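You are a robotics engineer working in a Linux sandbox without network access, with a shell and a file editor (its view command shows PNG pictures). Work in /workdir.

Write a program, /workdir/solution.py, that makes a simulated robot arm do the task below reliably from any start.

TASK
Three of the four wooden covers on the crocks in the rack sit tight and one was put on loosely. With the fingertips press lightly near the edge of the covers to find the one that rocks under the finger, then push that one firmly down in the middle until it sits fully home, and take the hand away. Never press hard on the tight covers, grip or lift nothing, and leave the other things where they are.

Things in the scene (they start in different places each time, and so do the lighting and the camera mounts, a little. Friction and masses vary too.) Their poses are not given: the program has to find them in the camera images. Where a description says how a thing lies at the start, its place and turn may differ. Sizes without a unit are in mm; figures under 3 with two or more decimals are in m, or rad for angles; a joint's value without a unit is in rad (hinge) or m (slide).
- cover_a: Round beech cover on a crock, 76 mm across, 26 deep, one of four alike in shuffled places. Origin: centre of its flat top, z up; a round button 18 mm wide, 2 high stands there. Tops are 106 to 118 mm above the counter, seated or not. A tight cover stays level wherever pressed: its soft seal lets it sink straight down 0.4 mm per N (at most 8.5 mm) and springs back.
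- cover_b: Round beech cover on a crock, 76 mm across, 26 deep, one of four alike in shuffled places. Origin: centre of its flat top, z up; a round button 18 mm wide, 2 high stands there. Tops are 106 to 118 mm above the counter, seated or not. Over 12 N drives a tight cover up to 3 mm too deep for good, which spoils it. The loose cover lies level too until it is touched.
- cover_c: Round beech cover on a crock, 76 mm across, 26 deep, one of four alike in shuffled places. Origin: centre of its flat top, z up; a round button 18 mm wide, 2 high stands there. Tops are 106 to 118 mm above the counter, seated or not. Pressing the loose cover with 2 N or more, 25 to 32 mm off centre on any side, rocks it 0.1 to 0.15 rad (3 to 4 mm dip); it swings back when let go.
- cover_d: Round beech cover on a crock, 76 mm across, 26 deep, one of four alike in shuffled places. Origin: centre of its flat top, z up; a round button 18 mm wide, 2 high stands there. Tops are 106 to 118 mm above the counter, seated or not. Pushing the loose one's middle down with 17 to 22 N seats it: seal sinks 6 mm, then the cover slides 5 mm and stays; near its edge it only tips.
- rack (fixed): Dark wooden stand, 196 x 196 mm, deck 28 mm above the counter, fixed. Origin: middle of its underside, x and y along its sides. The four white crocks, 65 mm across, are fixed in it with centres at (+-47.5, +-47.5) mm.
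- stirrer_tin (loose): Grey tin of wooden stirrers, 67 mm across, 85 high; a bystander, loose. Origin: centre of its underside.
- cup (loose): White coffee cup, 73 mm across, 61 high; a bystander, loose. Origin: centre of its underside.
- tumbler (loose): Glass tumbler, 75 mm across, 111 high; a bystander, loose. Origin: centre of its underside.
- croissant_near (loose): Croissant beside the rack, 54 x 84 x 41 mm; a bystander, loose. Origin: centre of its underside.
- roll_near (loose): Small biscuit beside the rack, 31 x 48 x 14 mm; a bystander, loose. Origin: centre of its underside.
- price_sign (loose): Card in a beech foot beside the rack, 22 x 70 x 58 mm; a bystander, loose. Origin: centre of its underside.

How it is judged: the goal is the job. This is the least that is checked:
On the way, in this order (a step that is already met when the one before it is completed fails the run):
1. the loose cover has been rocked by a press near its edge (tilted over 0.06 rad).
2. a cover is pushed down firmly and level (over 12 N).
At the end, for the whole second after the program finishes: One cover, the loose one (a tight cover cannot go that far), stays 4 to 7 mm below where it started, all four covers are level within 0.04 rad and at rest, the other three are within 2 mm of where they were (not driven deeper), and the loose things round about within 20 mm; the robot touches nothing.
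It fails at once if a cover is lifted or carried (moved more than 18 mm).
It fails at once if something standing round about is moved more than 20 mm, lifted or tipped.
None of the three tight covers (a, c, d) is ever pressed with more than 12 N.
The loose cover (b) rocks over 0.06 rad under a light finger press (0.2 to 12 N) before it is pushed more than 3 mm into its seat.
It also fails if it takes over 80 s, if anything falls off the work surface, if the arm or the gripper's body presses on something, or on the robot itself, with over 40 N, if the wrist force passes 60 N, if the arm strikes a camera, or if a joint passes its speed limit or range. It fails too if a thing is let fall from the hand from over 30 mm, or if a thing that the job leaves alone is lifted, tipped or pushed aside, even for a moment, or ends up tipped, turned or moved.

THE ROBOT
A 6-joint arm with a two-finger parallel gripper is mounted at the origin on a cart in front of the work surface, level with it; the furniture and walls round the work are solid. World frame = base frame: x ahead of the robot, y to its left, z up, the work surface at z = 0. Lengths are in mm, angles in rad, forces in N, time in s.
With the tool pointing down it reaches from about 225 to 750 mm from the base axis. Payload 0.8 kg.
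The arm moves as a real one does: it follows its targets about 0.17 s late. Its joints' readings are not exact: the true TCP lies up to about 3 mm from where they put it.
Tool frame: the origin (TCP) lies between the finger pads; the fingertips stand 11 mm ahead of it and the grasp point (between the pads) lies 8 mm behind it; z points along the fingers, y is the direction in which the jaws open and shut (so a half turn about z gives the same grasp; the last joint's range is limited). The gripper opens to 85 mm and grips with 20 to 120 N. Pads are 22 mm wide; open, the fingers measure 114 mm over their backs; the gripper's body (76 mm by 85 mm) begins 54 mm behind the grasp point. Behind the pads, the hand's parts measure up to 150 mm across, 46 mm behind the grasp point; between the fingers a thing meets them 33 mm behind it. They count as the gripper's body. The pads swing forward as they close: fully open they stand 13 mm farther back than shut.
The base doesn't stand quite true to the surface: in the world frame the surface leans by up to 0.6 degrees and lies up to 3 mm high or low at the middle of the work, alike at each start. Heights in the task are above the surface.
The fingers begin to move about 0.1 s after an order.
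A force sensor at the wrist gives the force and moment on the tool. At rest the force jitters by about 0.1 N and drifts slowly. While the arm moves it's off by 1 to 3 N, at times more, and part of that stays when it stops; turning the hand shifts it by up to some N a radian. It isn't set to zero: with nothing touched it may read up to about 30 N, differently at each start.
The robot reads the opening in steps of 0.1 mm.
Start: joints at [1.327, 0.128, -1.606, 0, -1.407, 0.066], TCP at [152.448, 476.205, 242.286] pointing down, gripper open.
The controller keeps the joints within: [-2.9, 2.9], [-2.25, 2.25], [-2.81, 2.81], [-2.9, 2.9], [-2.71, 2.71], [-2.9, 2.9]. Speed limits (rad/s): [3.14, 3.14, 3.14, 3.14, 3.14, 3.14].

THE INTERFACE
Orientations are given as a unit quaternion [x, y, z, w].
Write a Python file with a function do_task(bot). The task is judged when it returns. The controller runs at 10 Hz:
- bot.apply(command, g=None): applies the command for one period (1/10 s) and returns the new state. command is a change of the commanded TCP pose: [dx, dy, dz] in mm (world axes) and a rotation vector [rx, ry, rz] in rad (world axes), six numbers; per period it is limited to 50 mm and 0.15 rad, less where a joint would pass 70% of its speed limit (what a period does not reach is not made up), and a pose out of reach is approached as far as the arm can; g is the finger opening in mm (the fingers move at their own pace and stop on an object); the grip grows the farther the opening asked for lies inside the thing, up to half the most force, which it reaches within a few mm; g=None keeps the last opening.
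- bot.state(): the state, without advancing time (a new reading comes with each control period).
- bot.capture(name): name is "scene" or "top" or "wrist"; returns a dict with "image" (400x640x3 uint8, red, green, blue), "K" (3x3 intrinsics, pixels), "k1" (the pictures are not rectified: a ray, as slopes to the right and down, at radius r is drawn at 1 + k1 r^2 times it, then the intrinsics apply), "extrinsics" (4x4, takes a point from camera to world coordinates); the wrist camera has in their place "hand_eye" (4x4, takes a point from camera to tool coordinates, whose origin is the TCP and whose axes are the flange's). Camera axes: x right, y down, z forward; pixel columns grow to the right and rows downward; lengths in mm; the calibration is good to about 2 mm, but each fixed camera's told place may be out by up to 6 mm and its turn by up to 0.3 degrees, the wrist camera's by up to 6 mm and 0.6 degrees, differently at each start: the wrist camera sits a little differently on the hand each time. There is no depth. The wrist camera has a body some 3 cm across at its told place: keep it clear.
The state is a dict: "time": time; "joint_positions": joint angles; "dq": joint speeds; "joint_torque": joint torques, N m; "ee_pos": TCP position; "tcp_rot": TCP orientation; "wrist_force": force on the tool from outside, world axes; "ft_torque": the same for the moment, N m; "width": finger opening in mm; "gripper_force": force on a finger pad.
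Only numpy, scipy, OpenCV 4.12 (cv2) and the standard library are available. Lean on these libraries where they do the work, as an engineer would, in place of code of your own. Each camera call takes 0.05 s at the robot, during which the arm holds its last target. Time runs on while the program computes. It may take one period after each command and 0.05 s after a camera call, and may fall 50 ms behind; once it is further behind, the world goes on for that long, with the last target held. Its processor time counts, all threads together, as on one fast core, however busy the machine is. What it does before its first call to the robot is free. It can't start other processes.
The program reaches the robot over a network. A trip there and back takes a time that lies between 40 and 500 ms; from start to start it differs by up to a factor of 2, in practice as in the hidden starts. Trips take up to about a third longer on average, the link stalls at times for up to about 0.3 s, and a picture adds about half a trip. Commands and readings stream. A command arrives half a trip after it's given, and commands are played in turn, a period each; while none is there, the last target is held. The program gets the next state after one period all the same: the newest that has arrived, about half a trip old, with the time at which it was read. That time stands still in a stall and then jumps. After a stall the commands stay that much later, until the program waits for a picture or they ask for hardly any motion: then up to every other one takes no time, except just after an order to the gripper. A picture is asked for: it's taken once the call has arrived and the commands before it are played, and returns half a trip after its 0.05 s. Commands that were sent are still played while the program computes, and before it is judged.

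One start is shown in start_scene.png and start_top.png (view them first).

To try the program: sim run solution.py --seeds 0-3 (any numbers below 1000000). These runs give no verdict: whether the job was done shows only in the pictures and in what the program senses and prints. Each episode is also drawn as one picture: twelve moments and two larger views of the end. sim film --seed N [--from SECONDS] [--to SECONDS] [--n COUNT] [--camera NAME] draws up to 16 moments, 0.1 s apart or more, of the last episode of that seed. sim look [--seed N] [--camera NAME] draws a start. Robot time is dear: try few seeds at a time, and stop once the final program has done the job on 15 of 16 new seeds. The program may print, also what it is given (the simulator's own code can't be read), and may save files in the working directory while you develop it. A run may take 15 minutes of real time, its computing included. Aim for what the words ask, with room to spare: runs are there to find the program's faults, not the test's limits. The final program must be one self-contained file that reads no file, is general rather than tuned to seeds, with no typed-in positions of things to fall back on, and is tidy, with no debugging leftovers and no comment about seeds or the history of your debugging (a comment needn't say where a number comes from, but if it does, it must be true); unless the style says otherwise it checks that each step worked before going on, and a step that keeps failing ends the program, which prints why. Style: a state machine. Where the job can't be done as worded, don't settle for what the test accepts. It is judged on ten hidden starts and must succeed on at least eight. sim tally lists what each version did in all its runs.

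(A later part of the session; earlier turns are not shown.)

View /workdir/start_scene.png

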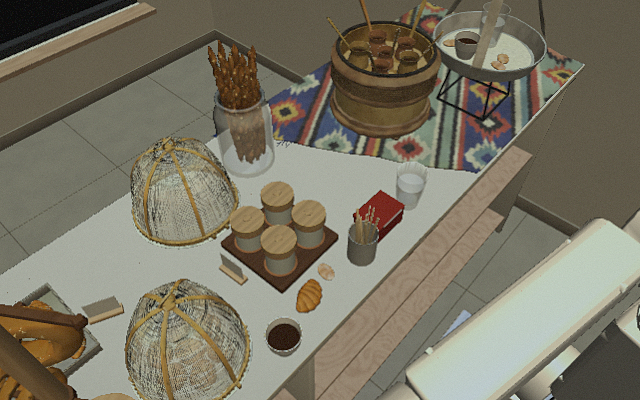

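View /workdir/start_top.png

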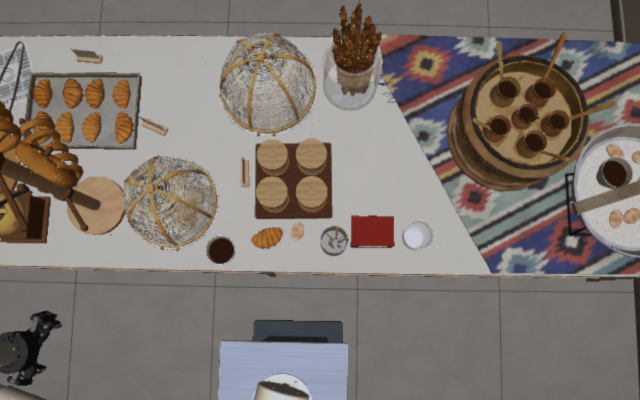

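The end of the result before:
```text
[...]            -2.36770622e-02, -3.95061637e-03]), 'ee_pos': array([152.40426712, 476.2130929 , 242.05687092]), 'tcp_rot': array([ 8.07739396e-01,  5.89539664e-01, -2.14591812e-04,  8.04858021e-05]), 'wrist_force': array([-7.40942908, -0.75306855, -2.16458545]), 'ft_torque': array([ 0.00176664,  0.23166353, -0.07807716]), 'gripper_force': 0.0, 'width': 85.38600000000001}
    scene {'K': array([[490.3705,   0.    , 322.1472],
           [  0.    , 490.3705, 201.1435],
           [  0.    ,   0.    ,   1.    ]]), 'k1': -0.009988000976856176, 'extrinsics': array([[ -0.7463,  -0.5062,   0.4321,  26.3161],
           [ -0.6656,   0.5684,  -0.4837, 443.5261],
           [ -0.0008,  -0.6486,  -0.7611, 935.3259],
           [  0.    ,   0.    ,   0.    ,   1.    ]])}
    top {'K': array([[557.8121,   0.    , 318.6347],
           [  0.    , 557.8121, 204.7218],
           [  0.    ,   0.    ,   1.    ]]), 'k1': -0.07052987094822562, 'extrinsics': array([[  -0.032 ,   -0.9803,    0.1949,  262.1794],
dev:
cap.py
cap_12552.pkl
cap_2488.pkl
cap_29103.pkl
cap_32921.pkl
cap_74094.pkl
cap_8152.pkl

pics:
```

```bash
cd /workdir; cat > dev/show.py <<'E'
import pickle,glob,cv2,numpy as np
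ds=[pickle.load(open(f,'rb')) for f in sorted(glob.glob('dev/cap_*.pkl'))]
t=[cv2.resize(d['top']['image'][20:290,120:460],None,fx=1.8,fy=1.8,interpolation=cv2.INTER_CUBIC) for d in ds]
cv2.imwrite('dev/tops.png',np.vstack([np.hstack(t[:3]),np.hstack(t[3:6])])[...,::-1])
cv2.imwrite('dev/sc.png',np.vstack([np.hstack([d['scene']['image'] for d in ds[:3]]),np.hstack([ds[3]['scene']['image'],ds[4]['scene']['image'],ds[0]['wrist']['image']])])[...,::-1])
E
python3 dev/show.py; ls -R pics
```

View /workdir/dev/tops.png

View /workdir/dev/sc.png

```text
pics:
```

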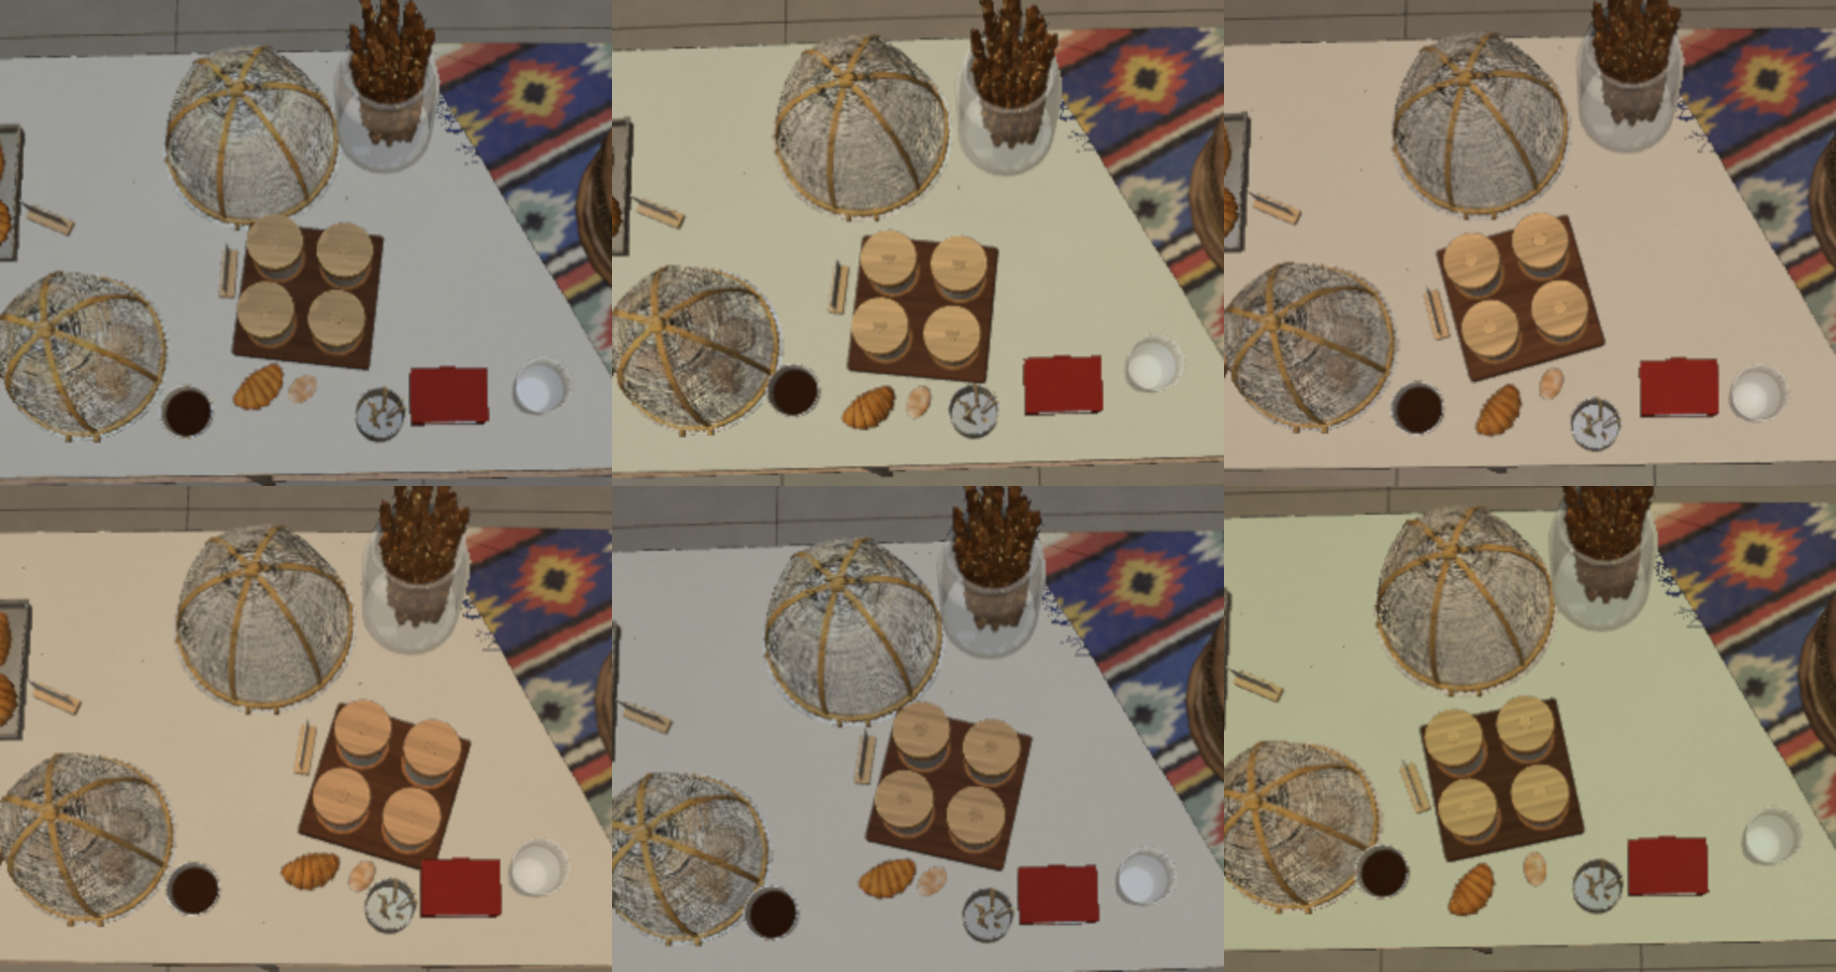

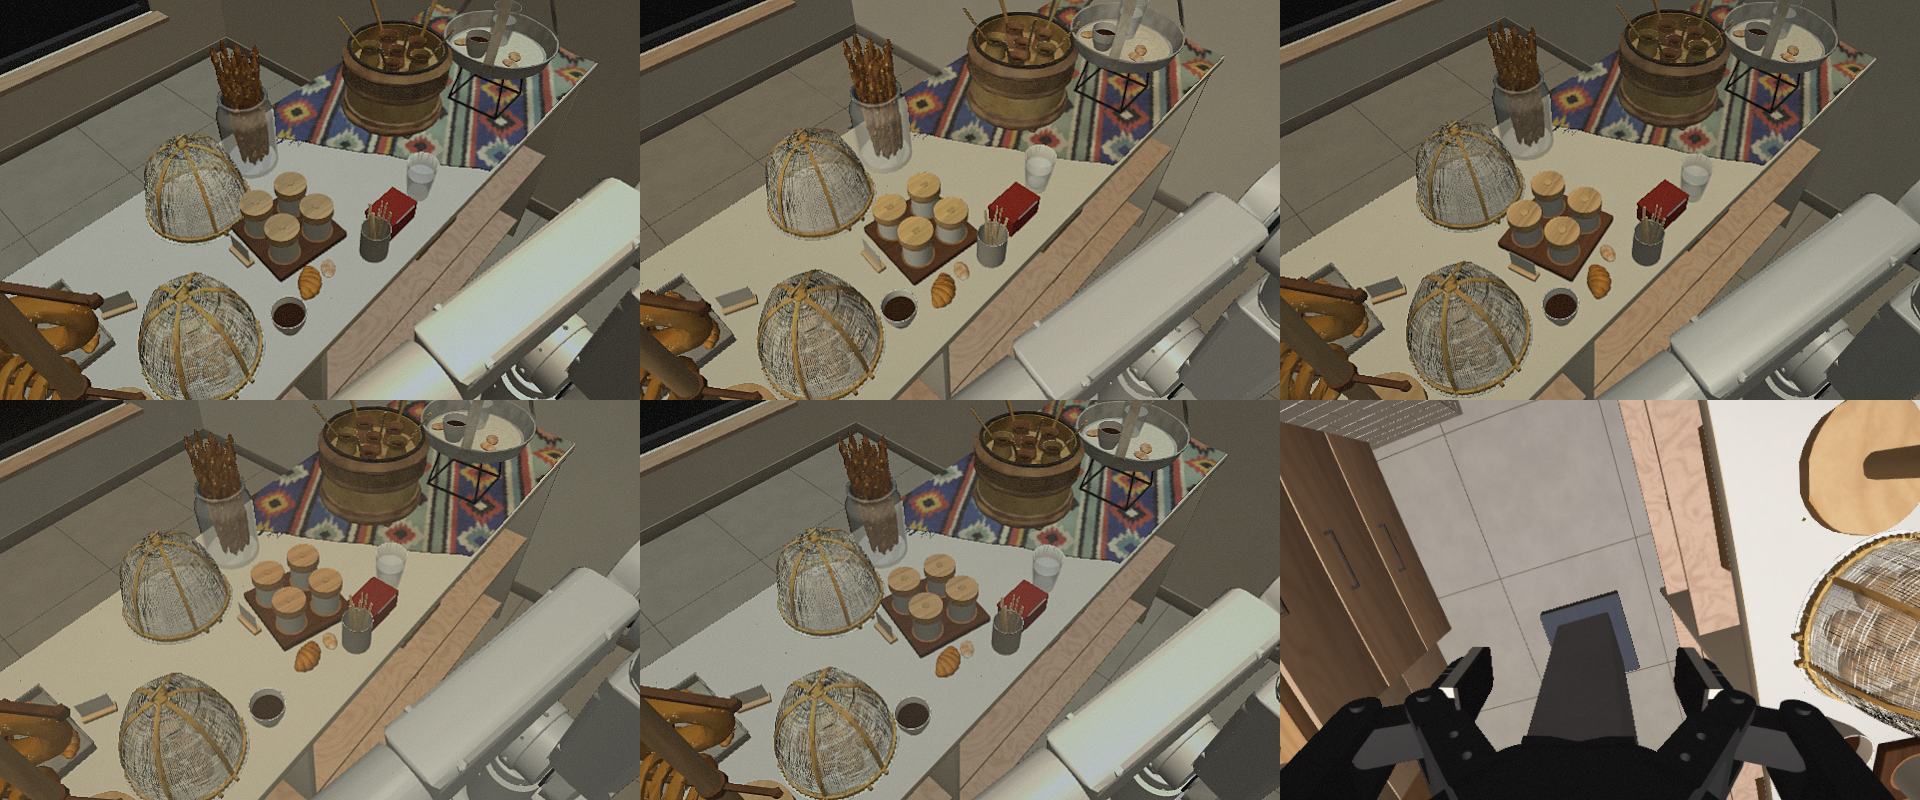

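```bash
cd /workdir; cat > dev/base.py <<'E'
import cv2, numpy as np
from scipy.spatial.transform import Rotation
cv2.setNumThreads(1)
CORNERS = 47.5*np.array([[-1,1],[1,1],[1,-1],[-1,-1.]])
def project(points, shot, pose):
    p=(points-pose[:3,3])@pose[:3,:3]
    s=p[...,:2]/p[...,2:]
    s=s*(1+shot['k1']*(s**2).sum(-1,keepdims=True))
    return s@shot['K'][:2,:2].T+shot['K'][:2,2]
def centres(x,y,a):
    c,s=np.cos(a),np.sin(a)
    return CORNERS@np.array([[c,s],[-s,c]])+[x,y]
def find_rack(shot):
    step=2.5
    xs,ys=np.arange(250,850,step),np.arange(-400,400,step)
    X,Y=np.meshgrid(xs,ys,indexing='ij')
    uv=project(np.dstack([X,Y,np.full_like(X,112)]),shot,shot['extrinsics']).astype(np.float32)
    plan=cv2.remap(shot['image'][...,0],uv,None,cv2.INTER_LINEAR).astype(np.float32)
    t=np.arange(-28,29)*step
    g=np.dstack(np.meshgrid(t,t,indexing='ij'))
    best=(-1,);allm=0
    for a in np.radians(np.arange(-45,45,3)):
        d=np.linalg.norm(g[:,:,None]-centres(0,0,a),axis=-1).min(-1)
        T=np.clip((38-d)/step+.5,0,1).astype(np.float32)
        m=cv2.matchTemplate(plan,T,cv2.TM_CCOEFF_NORMED); allm=np.maximum(allm,m)
        _,sc,_,(j,i)=cv2.minMaxLoc(m)
        best=max(best,(sc,xs[i+28],ys[j+28],a,i,j))
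    i,j=best[4:]; allm[max(i-8,0):i+8,j-8:j+8]=0
    return best[:4]+(allm.max(),)
E
cat > dev/t1.py <<'E'
from base import *
import pickle,glob,time
from scipy.optimize import least_squares
ds=[pickle.load(open(f,'rb')) for f in sorted(glob.glob('dev/cap_*.pkl'))]
for d in ds:
    t=time.time();print(np.round(find_rack(d['top']),2),time.time()-t)
d=ds[0]
for n,a,b in [('far dome',(238/1.8+120,85/1.8+20),(181,140)),('left dome',(45/1.8+120,325/1.8+20),(184,290)),('sticks',(385/1.8+120,20),(232,45)),('stirrers',(380/1.8+120,412/1.8+20),(378,205))]:
    r=least_squares(lambda p:np.r_[project(p,d['top'],d['top']['extrinsics'])-a,project(p,d['scene'],d['scene']['extrinsics'])-b],[500,0,100.]);print(n,r.x,r.fun)
E
python3 dev/t1.py
```

```text
[ 9.40e-01  5.75e+02 -2.25e+01 -1.60e-01  7.00e-01] 0.06376171112060547
[ 9.400e-01  5.475e+02 -2.500e+01 -1.000e-01  7.100e-01] 0.07264113426208496
[ 9.400e-01  5.575e+02 -2.500e+00  2.600e-01  6.900e-01] 0.06925106048583984
[ 9.200e-01  5.725e+02 -1.150e+02 -3.100e-01  6.100e-01] 0.05852937698364258
[ 9.400e-01  5.775e+02 -7.000e+01 -2.600e-01  6.900e-01] 0.06489300727844238
[9.4e-01 5.5e+02 1.5e+01 2.1e-01 7.1e-01] 0.059546709060668945
far dome [810.42049761  57.22135024 214.73021655] [-1.03855752 -1.16426888  1.39981568  0.3785862 ]
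left dome [494.71500162 287.82600935 217.72859449] [ 0.53332118  0.64382538 -0.60362317 -0.16248712]
sticks [ 842.83519014 -133.89991802  350.81396603] [ 1.04281733  1.24124023 -1.630244   -0.44303376]
stirrers [ 393.12693331 -115.76036672  167.56631228] [-1.18472608 -2.23684565  2.21793681  0.60183465]
```

```bash
cd /workdir; cat dev/base.py > dev/views.py; cat >> dev/views.py <<'E'
import pickle
def down(yaw): return Rotation.from_euler('xz',[np.pi,yaw])
class Arm:
    def __init__(s,bot):
        s.bot=bot;s.s=bot.state();s.p=np.array(s.s['ee_pos']);s.R=Rotation.from_quat(s.s['tcp_rot']);s.log=[]
    def step(s,p,R):
        s.s=s.bot.apply(np.r_[p-s.p,(R*s.R.inv()).as_rotvec()],0);s.p=p;s.R=R;s.log.append((p,s.s))
    def move(s,p,yaw):
        p0,R0=s.p,s.R;rv=(down(yaw)*R0.inv()).as_rotvec();d=np.array(p)-p0
        n=int(max(np.linalg.norm(d)/25,np.linalg.norm(rv)/.09,4))+1
        for u in np.arange(1,n+1)/n:
            w=u*u*(3-2*u);s.step(p0+w*d,Rotation.from_rotvec(w*rv)*R0)
    def wait(s,n):
        for i in range(n): s.step(s.p,s.R)
def do_task(bot):
    a=Arm(bot);tag=int(abs(a.s['wrist_force'][0])*1e4)
    top=bot.capture('top');r=find_rack(top);x,y=r[1:3]
    a.move([300,280,310],1.4)
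    V=[]
    for yaw in (1.5,0,-1.5,0):
        z=240 if len(V)<3 else 180
        a.move([x-40*np.cos(yaw),y-40*np.sin(yaw),z],yaw);a.wait(6)
        c=bot.capture('wrist');a.wait(1);V.append((c,a.s));print(a.s['time'],a.p,a.s['ee_pos'],a.s['joint_positions'],a.s['wrist_force'],a.s['width'])
    for i in range(15): a.step(a.p-[0,0,.5],a.R)
    a.wait(10)
    pickle.dump(dict(V=V,r=r,top=top,log=a.log,scene=bot.capture('scene')),open('/workdir/dev/v_%d.pkl'%tag,'wb'))
E
sim run dev/views.py --seeds 0-2; cat > dev/show2.py <<'E'
import pickle,glob,cv2,numpy as np
ds=[pickle.load(open(f,'rb')) for f in sorted(glob.glob('dev/v_*.pkl'))]
cv2.imwrite('dev/w.png',np.hstack([np.vstack([v[0]['image'] for v in d['V']]) for d in ds[:3]])[...,::-1])
np.set_printoptions(precision=2,suppress=True,linewidth=150)
for p,s in ds[0]['log'][-62:]: print(round(s['time'],2),p,s['ee_pos']-p,s['wrist_force'],s['ft_torque']*1000)
E
python3 dev/show2.py
```

View /workdir/dev/w.png

```text
seed 0: ran (16.81 s)
  peaks (forces smoothed over 0.04 s; joint_speed as a share of its limit): {'wrist_N': 0.84, 'joint_speed': 0.42}
  printed:
    4.4417 [ 569.67051193 -154.89979946  240.        ] [ 569.66993905 -154.85986266  240.22692202] [-2.09935680e-01  3.76896801e-01 -1.31241836e+00  3.37256195e-04
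     -1.45223017e+00 -1.70991913e+00] [  2.71549104   6.28878305 -10.37692369] 0.0
    7.1583 [ 532.5 -115.   240. ] [ 532.52226118 -114.95902238  240.21210322] [-1.52356148e-01  2.50498631e-01 -1.47014938e+00  1.11495146e-04
     -1.42058607e+00 -1.52125933e-01] [  4.33963053   5.04079119 -10.11048085] 0.0
    9.9 [569.67051193 -75.10020054 240.        ] [569.69245741 -75.16110276 240.21701968] [-7.37648566e-02  3.32903701e-01 -1.36875998e+00 -4.54787843e-04
     -1.43993069e+00  1.42659706e+00] [  3.13915827   2.76688225 -10.09646548] 0.0
    12.625 [ 532.5 -115.   180. ] [ 532.52058885 -115.05130988  180.22272266] [-1.52370426e-01  2.85361716e-01 -1.56176741e+00 -1.83705132e-04
     -1.29407533e+00 -1.52160743e-01] [  4.70298608   4.89142535 -10.24592706] 0.0
seed 1: ran (16.15 s)
  peaks (forces smoothed over 0.04 s; joint_speed as a share of its limit): {'wrist_N': 0.85, 'joint_speed': 0.42}
  printed:
    3.8833 [547.17051193 -24.89979946 240.        ] [547.16533731 -24.8312906  240.28056656] [ 1.44540076e-02  2.58680710e-01 -1.46013592e+00  3.56460959e-04
     -1.42262752e+00 -1.48566312e+00] [ 1.13911309 -5.16975538 -2.90805472] 0.0
    6.575 [510.  15. 240.] [510.0424498   15.02453583 240.22593736] [ 9.38680047e-02  1.56563571e-01 -1.57934988e+00 -2.77952938e-05
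     -1.40522144e+00  9.40665034e-02] [-0.9148482  -5.59940988 -2.55003677] 0.0
    9.275 [547.17051193  54.89979946 240.        ] [547.21426253  54.84732578 240.22345662] [ 1.59923798e-01  2.64963710e-01 -1.45275581e+00 -5.28785081e-04
     -1.42398487e+00  1.66020581e+00] [-0.96275845 -4.19832118 -2.49813108] 0.0
    11.9833 [510.  15. 180.] [510.04969238  14.90776749 180.24832887] [ 9.38734910e-02  1.94107375e-01 -1.67094025e+00 -4.57581473e-04
     -1.27614636e+00  9.40757582e-02] [-0.0330658  -6.21467227 -2.73428292] 0.0
seed 2: ran (17.35 s)
  peaks (forces smoothed over 0.04 s; joint_speed as a share of its limit): {'wrist_N': 0.78, 'joint_speed': 0.42}
  printed:
    4.3417 [544.67051193 -64.89979946 240.        ] [544.69121849 -64.87263594 240.23507096] [-5.88451991e-02  2.60980258e-01 -1.45745815e+00  3.93769198e-04
     -1.42307826e+00 -1.55884158e+00] [ 0.02802406 -2.23529784 -8.24380487] 0.0
    7.1667 [507.5 -25.  240. ] [507.56092145 -24.98741568 240.21314957] [ 1.54809884e-02  1.50938826e-01 -1.58569529e+00 -5.74356305e-06
     -1.40453836e+00  1.57236519e-02] [-0.55641685 -2.5544111  -8.79752757] 0.0
    10.1083 [544.67051193  14.89979946 240.        ] [544.7324404   14.88199937 240.22388186] [ 8.78313563e-02  2.51203169e-01 -1.46932799e+00 -4.10706353e-04
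     -1.42112394e+00  1.58813672e+00] [-1.30222235 -2.22671602 -8.54935456] 0.0
    12.9917 [507.5 -25.  180. ] [507.56230015 -25.05273492 180.2386201 ] [ 1.55025935e-02  1.88559347e-01 -1.67737020e+00 -2.79307039e-04
     -1.27520609e+00  1.57174022e-02] [-0.47157914 -2.79834698 -8.601757  ] 0.0
seed 0 drawn, picture: /workdir/pics/film_9_0.png
seed 1 drawn, picture: /workdir/pics/film_9_1.png
seed 2 drawn, picture: /workdir/pics/film_9_2.png
3 run
8.41 [536.92   6.58 240.  ] [-15.02 -16.15   0.27] [-0.16 -2.51 -8.92] [120.58 -90.02  18.99]
8.53 [539.47   9.31 240.  ] [-13.84 -14.86   0.25] [ 0.04 -3.17 -8.52] [ 111.36 -110.62   16.92]
8.61 [541.61  11.61 240.  ] [-13.28 -14.28   0.26] [ -0.51  -2.7  -10.28] [  93.3  -111.83   20.96]
8.68 [543.25  13.37 240.  ] [-12.54 -13.42   0.23] [-0.57 -1.86 -8.87] [  84.07 -129.54   24.41]
8.76 [544.3  14.5 240. ] [-11.26 -12.09   0.22] [ 0.01 -2.1  -9.55] [  79.74 -130.66   32.47]
8.9 [544.67  14.9  240.  ] [-7.6  -8.14  0.2 ] [-0.67 -1.77 -8.23] [  54.94 -143.86   31.85]
8.99 [544.67  14.9  240.  ] [-5.3  -5.67  0.22] [-2.29 -2.5  -7.91] [  42.58 -136.45   26.91]
9.09 [544.67  14.9  240.  ] [-3.21 -3.4   0.19] [-1.24 -2.61 -8.85] [  35.98 -139.17   28.8 ]
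9.22 [544.67  14.9  240.  ] [-1.29 -1.35  0.19] [ -0.43  -2.22 -10.03] [  29.84 -149.08   34.34]
9.32 [544.67  14.9  240.  ] [-0.45 -0.42  0.17] [-1.05 -2.35 -8.8 ] [  24.13 -142.55   30.62]
9.41 [544.67  14.9  240.  ] [-0.17 -0.12  0.21] [-1.12 -1.75 -8.44] [  15.36 -140.93   34.76]
9.53 [544.67  14.9  240.  ] [-0.03 -0.04  0.25] [-1.3  -2.5  -8.73] [  16.56 -139.04   39.41]
10.11 [544.67  14.9  240.  ] [ 0.06 -0.02  0.22] [-1.3  -2.23 -8.55] [  12.14 -140.51   35.88]
10.2 [544.3  14.5 239.4] [0.42 0.37 0.82] [-1.32 -2.28 -8.41] [  20.43 -138.76   30.48]
10.26 [543.25  13.37 237.7 ] [1.48 1.51 2.51] [-1.29 -2.32 -8.48] [  12.86 -143.38   34.09]
10.41 [541.61  11.61 235.05] [3.12 3.27 5.18] [-1.28 -2.2  -8.44] [  13.12 -141.33   34.4 ]
10.47 [539.47   9.31 231.6 ] [5.26 5.55 8.63] [-1.47 -2.31 -8.73] [  19.76 -143.58   32.62]
10.61 [536.92   6.58 227.48] [ 7.66  8.26 12.45] [-0.9  -2.59 -8.84] [  12.3 -147.8   42.2]
10.72 [534.05   3.5  222.85] [ 9.66 10.82 15.14] [-0.32 -0.99 -8.53] [  25.58 -142.03   24.61]
10.82 [530.95   0.18 217.86] [11.27 12.73 17.74] [-0.95 -2.9  -8.12] [  35.89 -151.34   33.26]
10.91 [527.72  -3.29 212.64] [12.74 14.31 20.1 ] [-0.82 -2.64 -7.74] [  44.66 -143.77   36.2 ]
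10.96 [524.45  -6.81 207.36] [14.9  16.6  23.59] [-0.49 -2.49 -7.52] [  46.18 -143.07   33.2 ]
11.05 [521.22 -10.28 202.14] [15.79 17.57 25.06] [-1.12 -1.31 -7.13] [  53.21 -139.36   26.2 ]
11.19 [518.12 -13.6  197.15] [14.81 16.48 23.48] [-1.51 -2.43 -7.36] [  83.21 -128.64   22.93]
11.32 [515.25 -16.68 192.52] [13.74 15.32 21.77] [-2.27 -2.75 -8.57] [ 100.84 -126.01   24.63]
11.39 [512.71 -19.41 188.4 ] [13.88 15.46 21.98] [-1.57 -3.73 -8.99] [ 102.81 -112.62   19.4 ]
11.45 [510.56 -21.71 184.95] [14.12 15.72 22.38] [-0.52 -2.03 -7.51] [ 114.25 -109.03   12.95]
11.62 [508.92 -23.47 182.3 ] [10.5  11.81 16.58] [-0.22 -1.93 -9.71] [118.44 -83.22   2.53]
11.72 [507.87 -24.6  180.6 ] [ 8.77 10.02 13.88] [-0.14 -1.35 -8.05] [133.69 -48.7    9.24]
11.81 [507.5 -25.  180. ] [ 7.06  8.08 11.05] [-0.33 -2.97 -7.24] [141.17 -60.3    3.34]
11.84 [507.5 -25.  180. ] [6.3  7.22 9.79] [-0.19 -3.64 -8.44] [154.   -53.1    2.64]
12.02 [507.5 -25.  180. ] [2.69 3.42 4.06] [-0.93 -2.57 -8.94] [144.15 -29.5   -4.57]
12.12 [507.5 -25.  180. ] [1.31 1.97 1.87] [-0.47 -2.48 -9.94] [155.17 -24.4   -4.15]
12.22 [507.5 -25.  180. ] [0.55 1.11 0.65] [ 0.12 -2.81 -8.74] [146.8  -15.36  -8.67]
12.31 [507.5 -25.  180. ] [0.33 0.67 0.3 ] [-0.24 -2.57 -8.72] [148.59 -13.69   4.63]
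12.41 [507.5 -25.  180. ] [0.23 0.38 0.26] [-0.49 -2.43 -8.51] [149.19 -13.72   4.41]
12.99 [507.5 -25.  180. ] [ 0.06 -0.05  0.24] [-0.47 -2.8  -8.6 ] [147.07 -12.47  -5.01]
13.07 [507.5 -25.  179.5] [ 0.06 -0.05  0.73] [-0.44 -2.82 -8.54] [146.79 -17.79  -7.17]
13.16 [507.5 -25.  179. ] [ 0.05 -0.04  1.23] [-0.58 -2.72 -8.69] [147.4  -16.76  -5.45]
13.3 [507.5 -25.  178.5] [ 0.06 -0.01  1.74] [-0.61 -2.68 -8.55] [145.7  -12.04 -10.65]
13.39 [507.5 -25.  178. ] [ 0.08 -0.02  2.15] [-0.41 -2.75 -8.68] [153.53 -16.35  -7.45]
13.47 [507.5 -25.  177.5] [ 0.09 -0.    2.43] [-0.49 -2.84 -8.69] [152.06 -14.91  -2.08]
13.59 [507.5 -25.  177. ] [ 0.11 -0.02  2.63] [-0.96 -2.99 -8.81] [151.21 -20.35  -6.79]
13.7 [507.5 -25.  176.5] [0.15 0.   2.81] [-0.5  -2.84 -8.74] [153.51 -16.46  -4.31]
13.78 [507.5 -25.  176. ] [ 0.13 -0.02  2.8 ] [-0.38 -2.79 -8.82] [149.95 -15.24  -4.07]
13.82 [507.5 -25.  175.5] [ 0.14 -0.02  3.1 ] [-0.32 -2.83 -8.84] [163.38  -7.7   -6.12]
13.98 [507.5 -25.  175. ] [ 0.06 -0.02  2.41] [-0.31 -2.48 -8.93] [158.4  -17.35  -6.65]
14.1 [507.5 -25.  174.5] [ 0.07 -0.    2.3 ] [-0.15 -2.66 -8.88] [157.34 -19.1    0.46]
14.14 [507.5 -25.  174. ] [ 0.06 -0.02  2.57] [-0.21 -2.41 -8.67] [157.56 -14.2   -1.16]
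14.26 [507.5 -25.  173.5] [ 0.05 -0.02  2.5 ] [-0.33 -2.42 -8.86] [149.49 -11.54  -6.03]
14.4 [507.5 -25.  173. ] [ 0.05 -0.    2.3 ] [-0.28 -2.62 -8.94] [152.04 -18.48  -6.86]
14.49 [507.5 -25.  172.5] [ 0.06 -0.02  2.34] [-0.21 -2.5  -8.78] [157.98 -13.17   1.91]
14.57 [507.5 -25.  172.5] [ 0.05 -0.02  1.97] [-0.57 -2.22 -8.6 ] [141.84 -19.61  -4.61]
14.66 [507.5 -25.  172.5] [ 0.06 -0.01  1.5 ] [-0.2  -1.97 -8.45] [145.39 -11.52   1.51]
14.76 [507.5 -25.  172.5] [ 0.05 -0.03  1.02] [-0.43 -2.31 -8.78] [151.66 -20.2   -3.52]
14.9 [507.5 -25.  172.5] [ 0.03 -0.03  0.38] [-0.49 -2.41 -8.76] [150.75 -16.69  -3.46]
15.0 [507.5 -25.  172.5] [ 0.03 -0.02  0.25] [-0.54 -2.3  -8.78] [152.4   -9.54  -3.06]
15.09 [507.5 -25.  172.5] [ 0.07 -0.03  0.26] [-0.73 -2.25 -8.77] [150.26 -21.03 -11.38]
15.19 [507.5 -25.  172.5] [ 0.05 -0.01  0.25] [-0.61 -2.33 -8.82] [146.55 -23.71  -3.36]
15.28 [507.5 -25.  172.5] [ 0.05 -0.    0.24] [-0.68 -2.27 -8.73] [151.99 -18.03  -7.14]
15.39 [507.5 -25.  172.5] [ 0.06 -0.01  0.25] [-0.6  -2.28 -8.73] [140.63 -19.08  -2.19]
15.49 [507.5 -25.  172.5] [ 0.06 -0.01  0.26] [-0.58 -2.29 -8.65] [155.55 -17.38  -0.92]
```

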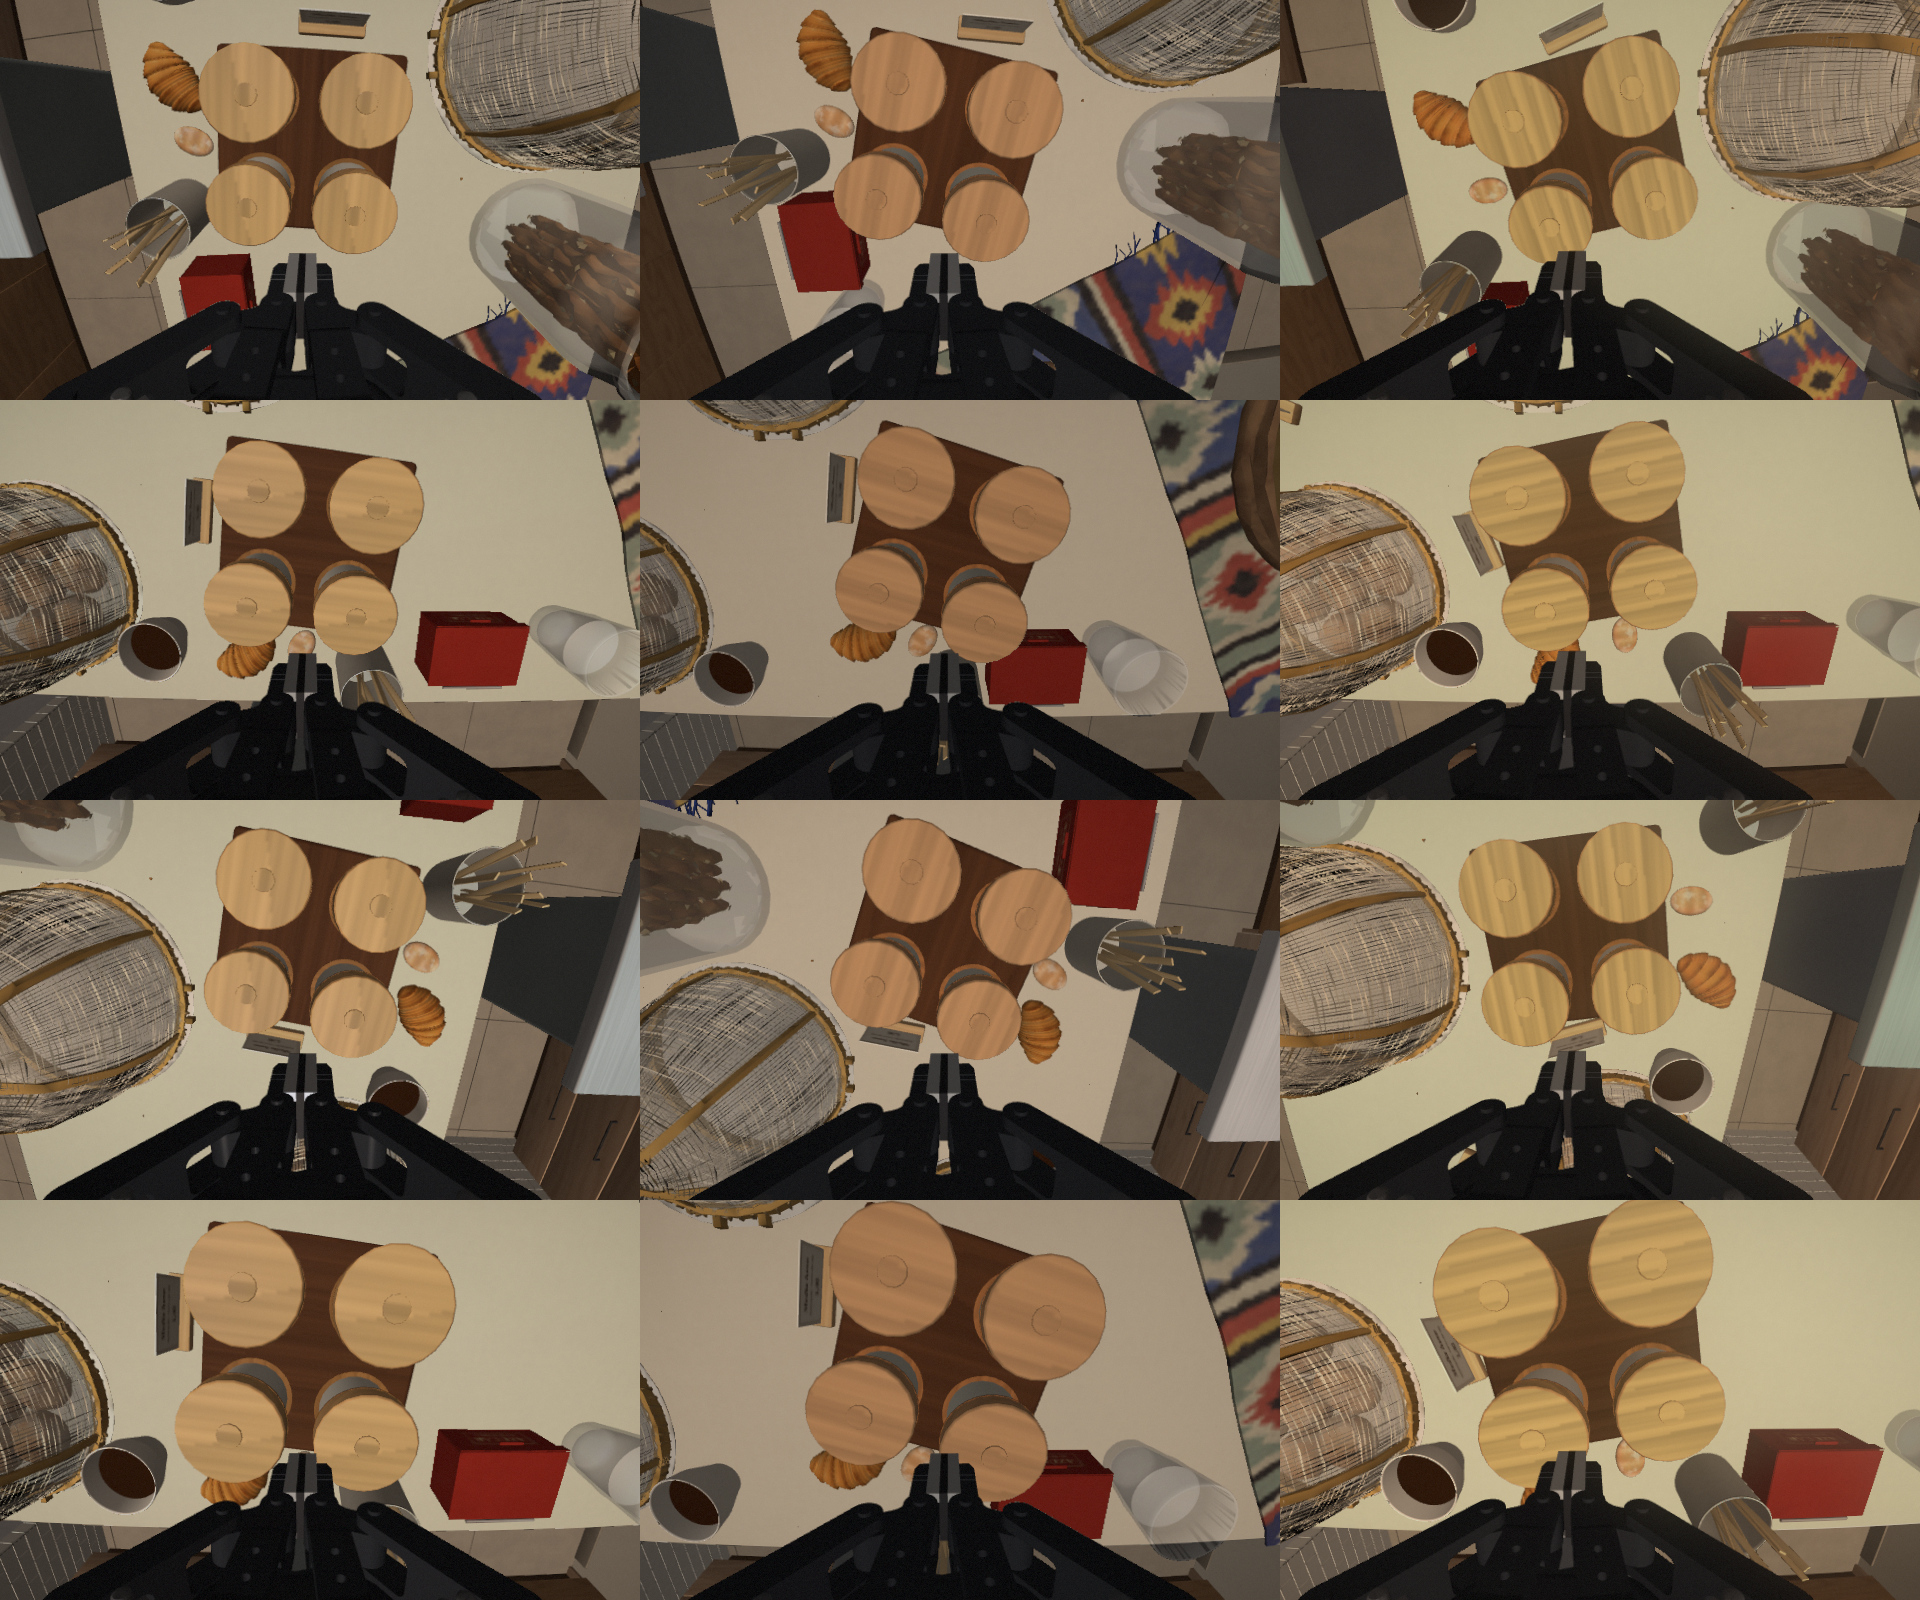

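```bash
cd /workdir; cat > dev/vision.py <<'E'
"""Find the loose cover by light presses near the edges, push it home and withdraw.

States: LOCATE -> SURVEY -> PROBE -> CONFIRM -> SEAT -> VERIFY -> WITHDRAW.
Lengths are in mm, angles in rad, forces in N.
"""
from dataclasses import dataclass
from enum import Enum, auto

import cv2
import numpy as np
from scipy.ndimage import gaussian_filter1d
from scipy.optimize import least_squares
from scipy.spatial.transform import Rotation

cv2.setNumThreads(1)

# The things
CROCKS = 47.5 * np.array([[-1, 1], [1, 1], [1, -1], [-1, -1]])  # in the rack's frame
COVER_RADIUS = 38.0
COVER_TOP = 112.0  # middle of the range of heights
#CONST

class StepFailed(Exception):
    """A step did not have the result it should have."""


# ---------------------------------------------------------------- vision

def transform(rotation, position):
    matrix = np.eye(4)
    matrix[:3, :3] = rotation.as_matrix()
    matrix[:3, 3] = position
    return matrix


def heading(angle):
    return np.stack([np.cos(angle), np.sin(angle)], axis=-1)


def crock_centres(x, y, turn):
    return CROCKS @ heading(np.array([turn, turn + np.pi / 2])) + [x, y]


def project(shot, camera, xy, z):
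    """Pixels of the world points xy at height z, for a camera-to-world matrix."""
    points = np.concatenate([xy, np.full_like(xy[..., :1], z)], axis=-1)
    local = (points - camera[:3, 3]) @ camera[:3, :3]
    slopes = local[..., :2] / local[..., 2:]
    slopes = slopes * (1 + shot["k1"] * (slopes ** 2).sum(axis=-1, keepdims=True))
    return (slopes @ shot["K"][:2, :2].T + shot["K"][:2, 2]).astype(np.float32)


def pixel_rays(shot, pixels):
    distortion = np.array([shot["k1"], 0, 0, 0])
    slopes = cv2.undistortPoints(pixels[:, None].astype(float), shot["K"], distortion)[:, 0]
    return np.column_stack([slopes, np.ones(len(slopes))])


def ray_hits(rays, camera, z):
    """World x, y at which camera rays meet height z."""
    rays = rays @ camera[:3, :3].T
    return camera[:2, 3] + rays[:, :2] * (z - camera[2, 3]) / rays[:, 2:]


def find_rack(shot, camera, low, high):
    """Rough (x, y, turn) of the rack within a region: four bright discs on a dark deck."""
    cell, half = 2.5, 28
    grid = np.dstack(np.mgrid[low[0]:high[0]:cell, low[1]:high[1]:cell])
    red = shot["image"][..., 0].astype(np.float32)
    plan = cv2.remap(red, project(shot, camera, grid, COVER_TOP), None, cv2.INTER_LINEAR,
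                     borderMode=cv2.BORDER_REPLICATE)
    patch = cell * np.dstack(np.mgrid[-half:half + 1, -half:half + 1])
    matches = []
    for turn in np.radians(np.arange(-45, 45, 3)):
        distance = np.linalg.norm(patch[:, :, None] - crock_centres(0, 0, turn), axis=-1)
        discs = np.clip((COVER_RADIUS - distance.min(axis=-1)) / cell + 0.5, 0, 1)
        scores = cv2.matchTemplate(plan, discs.astype(np.float32), cv2.TM_CCOEFF_NORMED)
        _, score, _, (column, row) = cv2.minMaxLoc(scores)
        matches.append((score, *grid[row + half, column + half], turn))
    score, *rack = max(matches)
    if score < 0.7:
        raise StepFailed(f"the rack is not in the picture (best match {score:.2f})")
    return np.array(rack)


def rim_rays(shot, camera, centre, top, band):
    """Camera rays to a cover's rim: the first clear edge along each spoke, within the band."""
    spacing = 0.1
    radii = COVER_RADIUS + np.arange(-band, band, spacing)
    spokes = heading(np.linspace(0, 2 * np.pi, 72, endpoint=False))
    pixels = project(shot, camera, centre + spokes[:, None] * radii[:, None], top)
    colours = cv2.remap(shot["image"].astype(np.float32), pixels, None, cv2.INTER_LINEAR,
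                        borderMode=cv2.BORDER_REPLICATE)
    edge = np.linalg.norm(gaussian_filter1d(colours, 5, axis=1, order=1), axis=-1) / spacing
    clear = edge > np.maximum(8, 0.4 * edge.max(axis=1, keepdims=True))
    peaks = clear[:, 1:-1] & (edge[:, 1:-1] > edge[:, :-2]) & (edge[:, 1:-1] >= edge[:, 2:])
    found = np.flatnonzero(peaks.any(axis=1))
    if len(found) < len(spokes) / 3:
        raise StepFailed("a cover's rim does not show")
    return pixel_rays(shot, pixels[found, peaks[found].argmax(axis=1) + 1])


def fit_covers(views, rack):
    """Centres and top heights of the covers, and the rack's turn, from (shot, tool pose) views.

    The hand is turned differently in each view, so the error of the camera's mount is fitted
    too. Its part along the fingers can't be seen: the four heights share an unknown offset.
    """
    mount_spread = np.array([4, 4, 2, 0.007, 0.007, 0.007])

    def unpack(p):
        mount = transform(Rotation.from_rotvec(p[10:]), np.zeros(3))
        shift = transform(Rotation.identity(), p[7:10])
        cameras = [tool @ shift @ shot["hand_eye"] @ mount for shot, tool in views]
        return crock_centres(*p[:3]), p[3:7], cameras

    def rim_errors(p, rims):
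        centres, tops, cameras = unpack(p)
        return [np.linalg.norm(ray_hits(rays, camera, top) - centre, axis=1) - COVER_RADIUS
                for camera, view_rims in zip(cameras, rims)
                for rays, centre, top in zip(view_rims, centres, tops)]

    def refine(p, rims, tolerance):
        def residuals(q):
            return np.concatenate(rim_errors(q, rims) + [tolerance * q[7:] / mount_spread])
        return least_squares(residuals, p, loss="cauchy", f_scale=tolerance, ftol=1e-4,
                             x_scale=np.r_[4, 4, 0.05, 4, 4, 4, 4, mount_spread], max_nfev=30).x

    rims = []
    for shot, tool in views:
        camera = tool @ shot["hand_eye"]
        seen = find_rack(shot, camera, rack[:2] - 110, rack[:2] + 110)
        rims.append([rim_rays(shot, camera, c, COVER_TOP, 9) for c in crock_centres(*seen)])
    p = refine(np.r_[rack, np.full(4, COVER_TOP), np.zeros(6)], rims, 3.0)
    for band, tolerance in ((5, 0.6), (2.5, 0.25)):
        centres, tops, cameras = unpack(p)
        rims = [[rim_rays(shot, camera, centre, top, band) for centre, top in zip(centres, tops)]
                for (shot, _), camera in zip(views, cameras)]
        p = refine(p, rims, tolerance)
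    agreement = min(np.mean(np.abs(errors) < 0.7) for errors in rim_errors(p, rims))
    print("DBG", np.round(p, 3), agreement, np.median(np.abs(np.concatenate(rim_errors(p, rims)))))
    if agreement < 0.5:
        raise StepFailed(f"only {agreement:.0%} of one rim fits the rack's layout")
    return crock_centres(*p[:3]), p[3:7], p[2]
E
cat > dev/t2.py <<'E'
from vision import *
import pickle,glob,time
np.set_printoptions(precision=3,suppress=True,linewidth=170)
for f in sorted(glob.glob('dev/v_*.pkl')):
    d=pickle.load(open(f,'rb'));print(f,np.round(d['r'],2))
    V=[(c,transform(Rotation.from_quat(s['tcp_rot']),s['ee_pos'])) for c,s in d['V']]
    for ix in ([0,1,2,3],[0,1,2],[0,2,3],[0,2]):
        t=time.process_time();fit_covers([V[i] for i in ix],np.array(d['r'][1:4]));print(ix,time.process_time()-t)
E
python3 dev/t2.py
```

```text
dev/v_2488.pkl [  0.94 547.5  -25.    -0.1    0.71]
DBG [545.045 -27.506  -0.133 113.071 102.876 104.298 103.227   6.002   0.138   0.004  -0.002  -0.005  -0.001] 0.4583333333333333 0.49462513108087336
Traceback (most recent call last):
  File "/workdir/dev/t2.py", line 8, in <module>
    t=time.process_time();fit_covers([V[i] for i in ix],np.array(d['r'][1:4]));print(ix,time.process_time()-t)
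                          ~~~~~~~~~~^^^^^^^^^^^^^^^^^^^^^^^^^^^^^^^^^^^^^^^^^^
  File "/workdir/dev/vision.py", line 143, in fit_covers
    raise StepFailed(f"only {agreement:.0%} of one rim fits the rack's layout")
vision.StepFailed: only 46% of one rim fits the rack's layout
```

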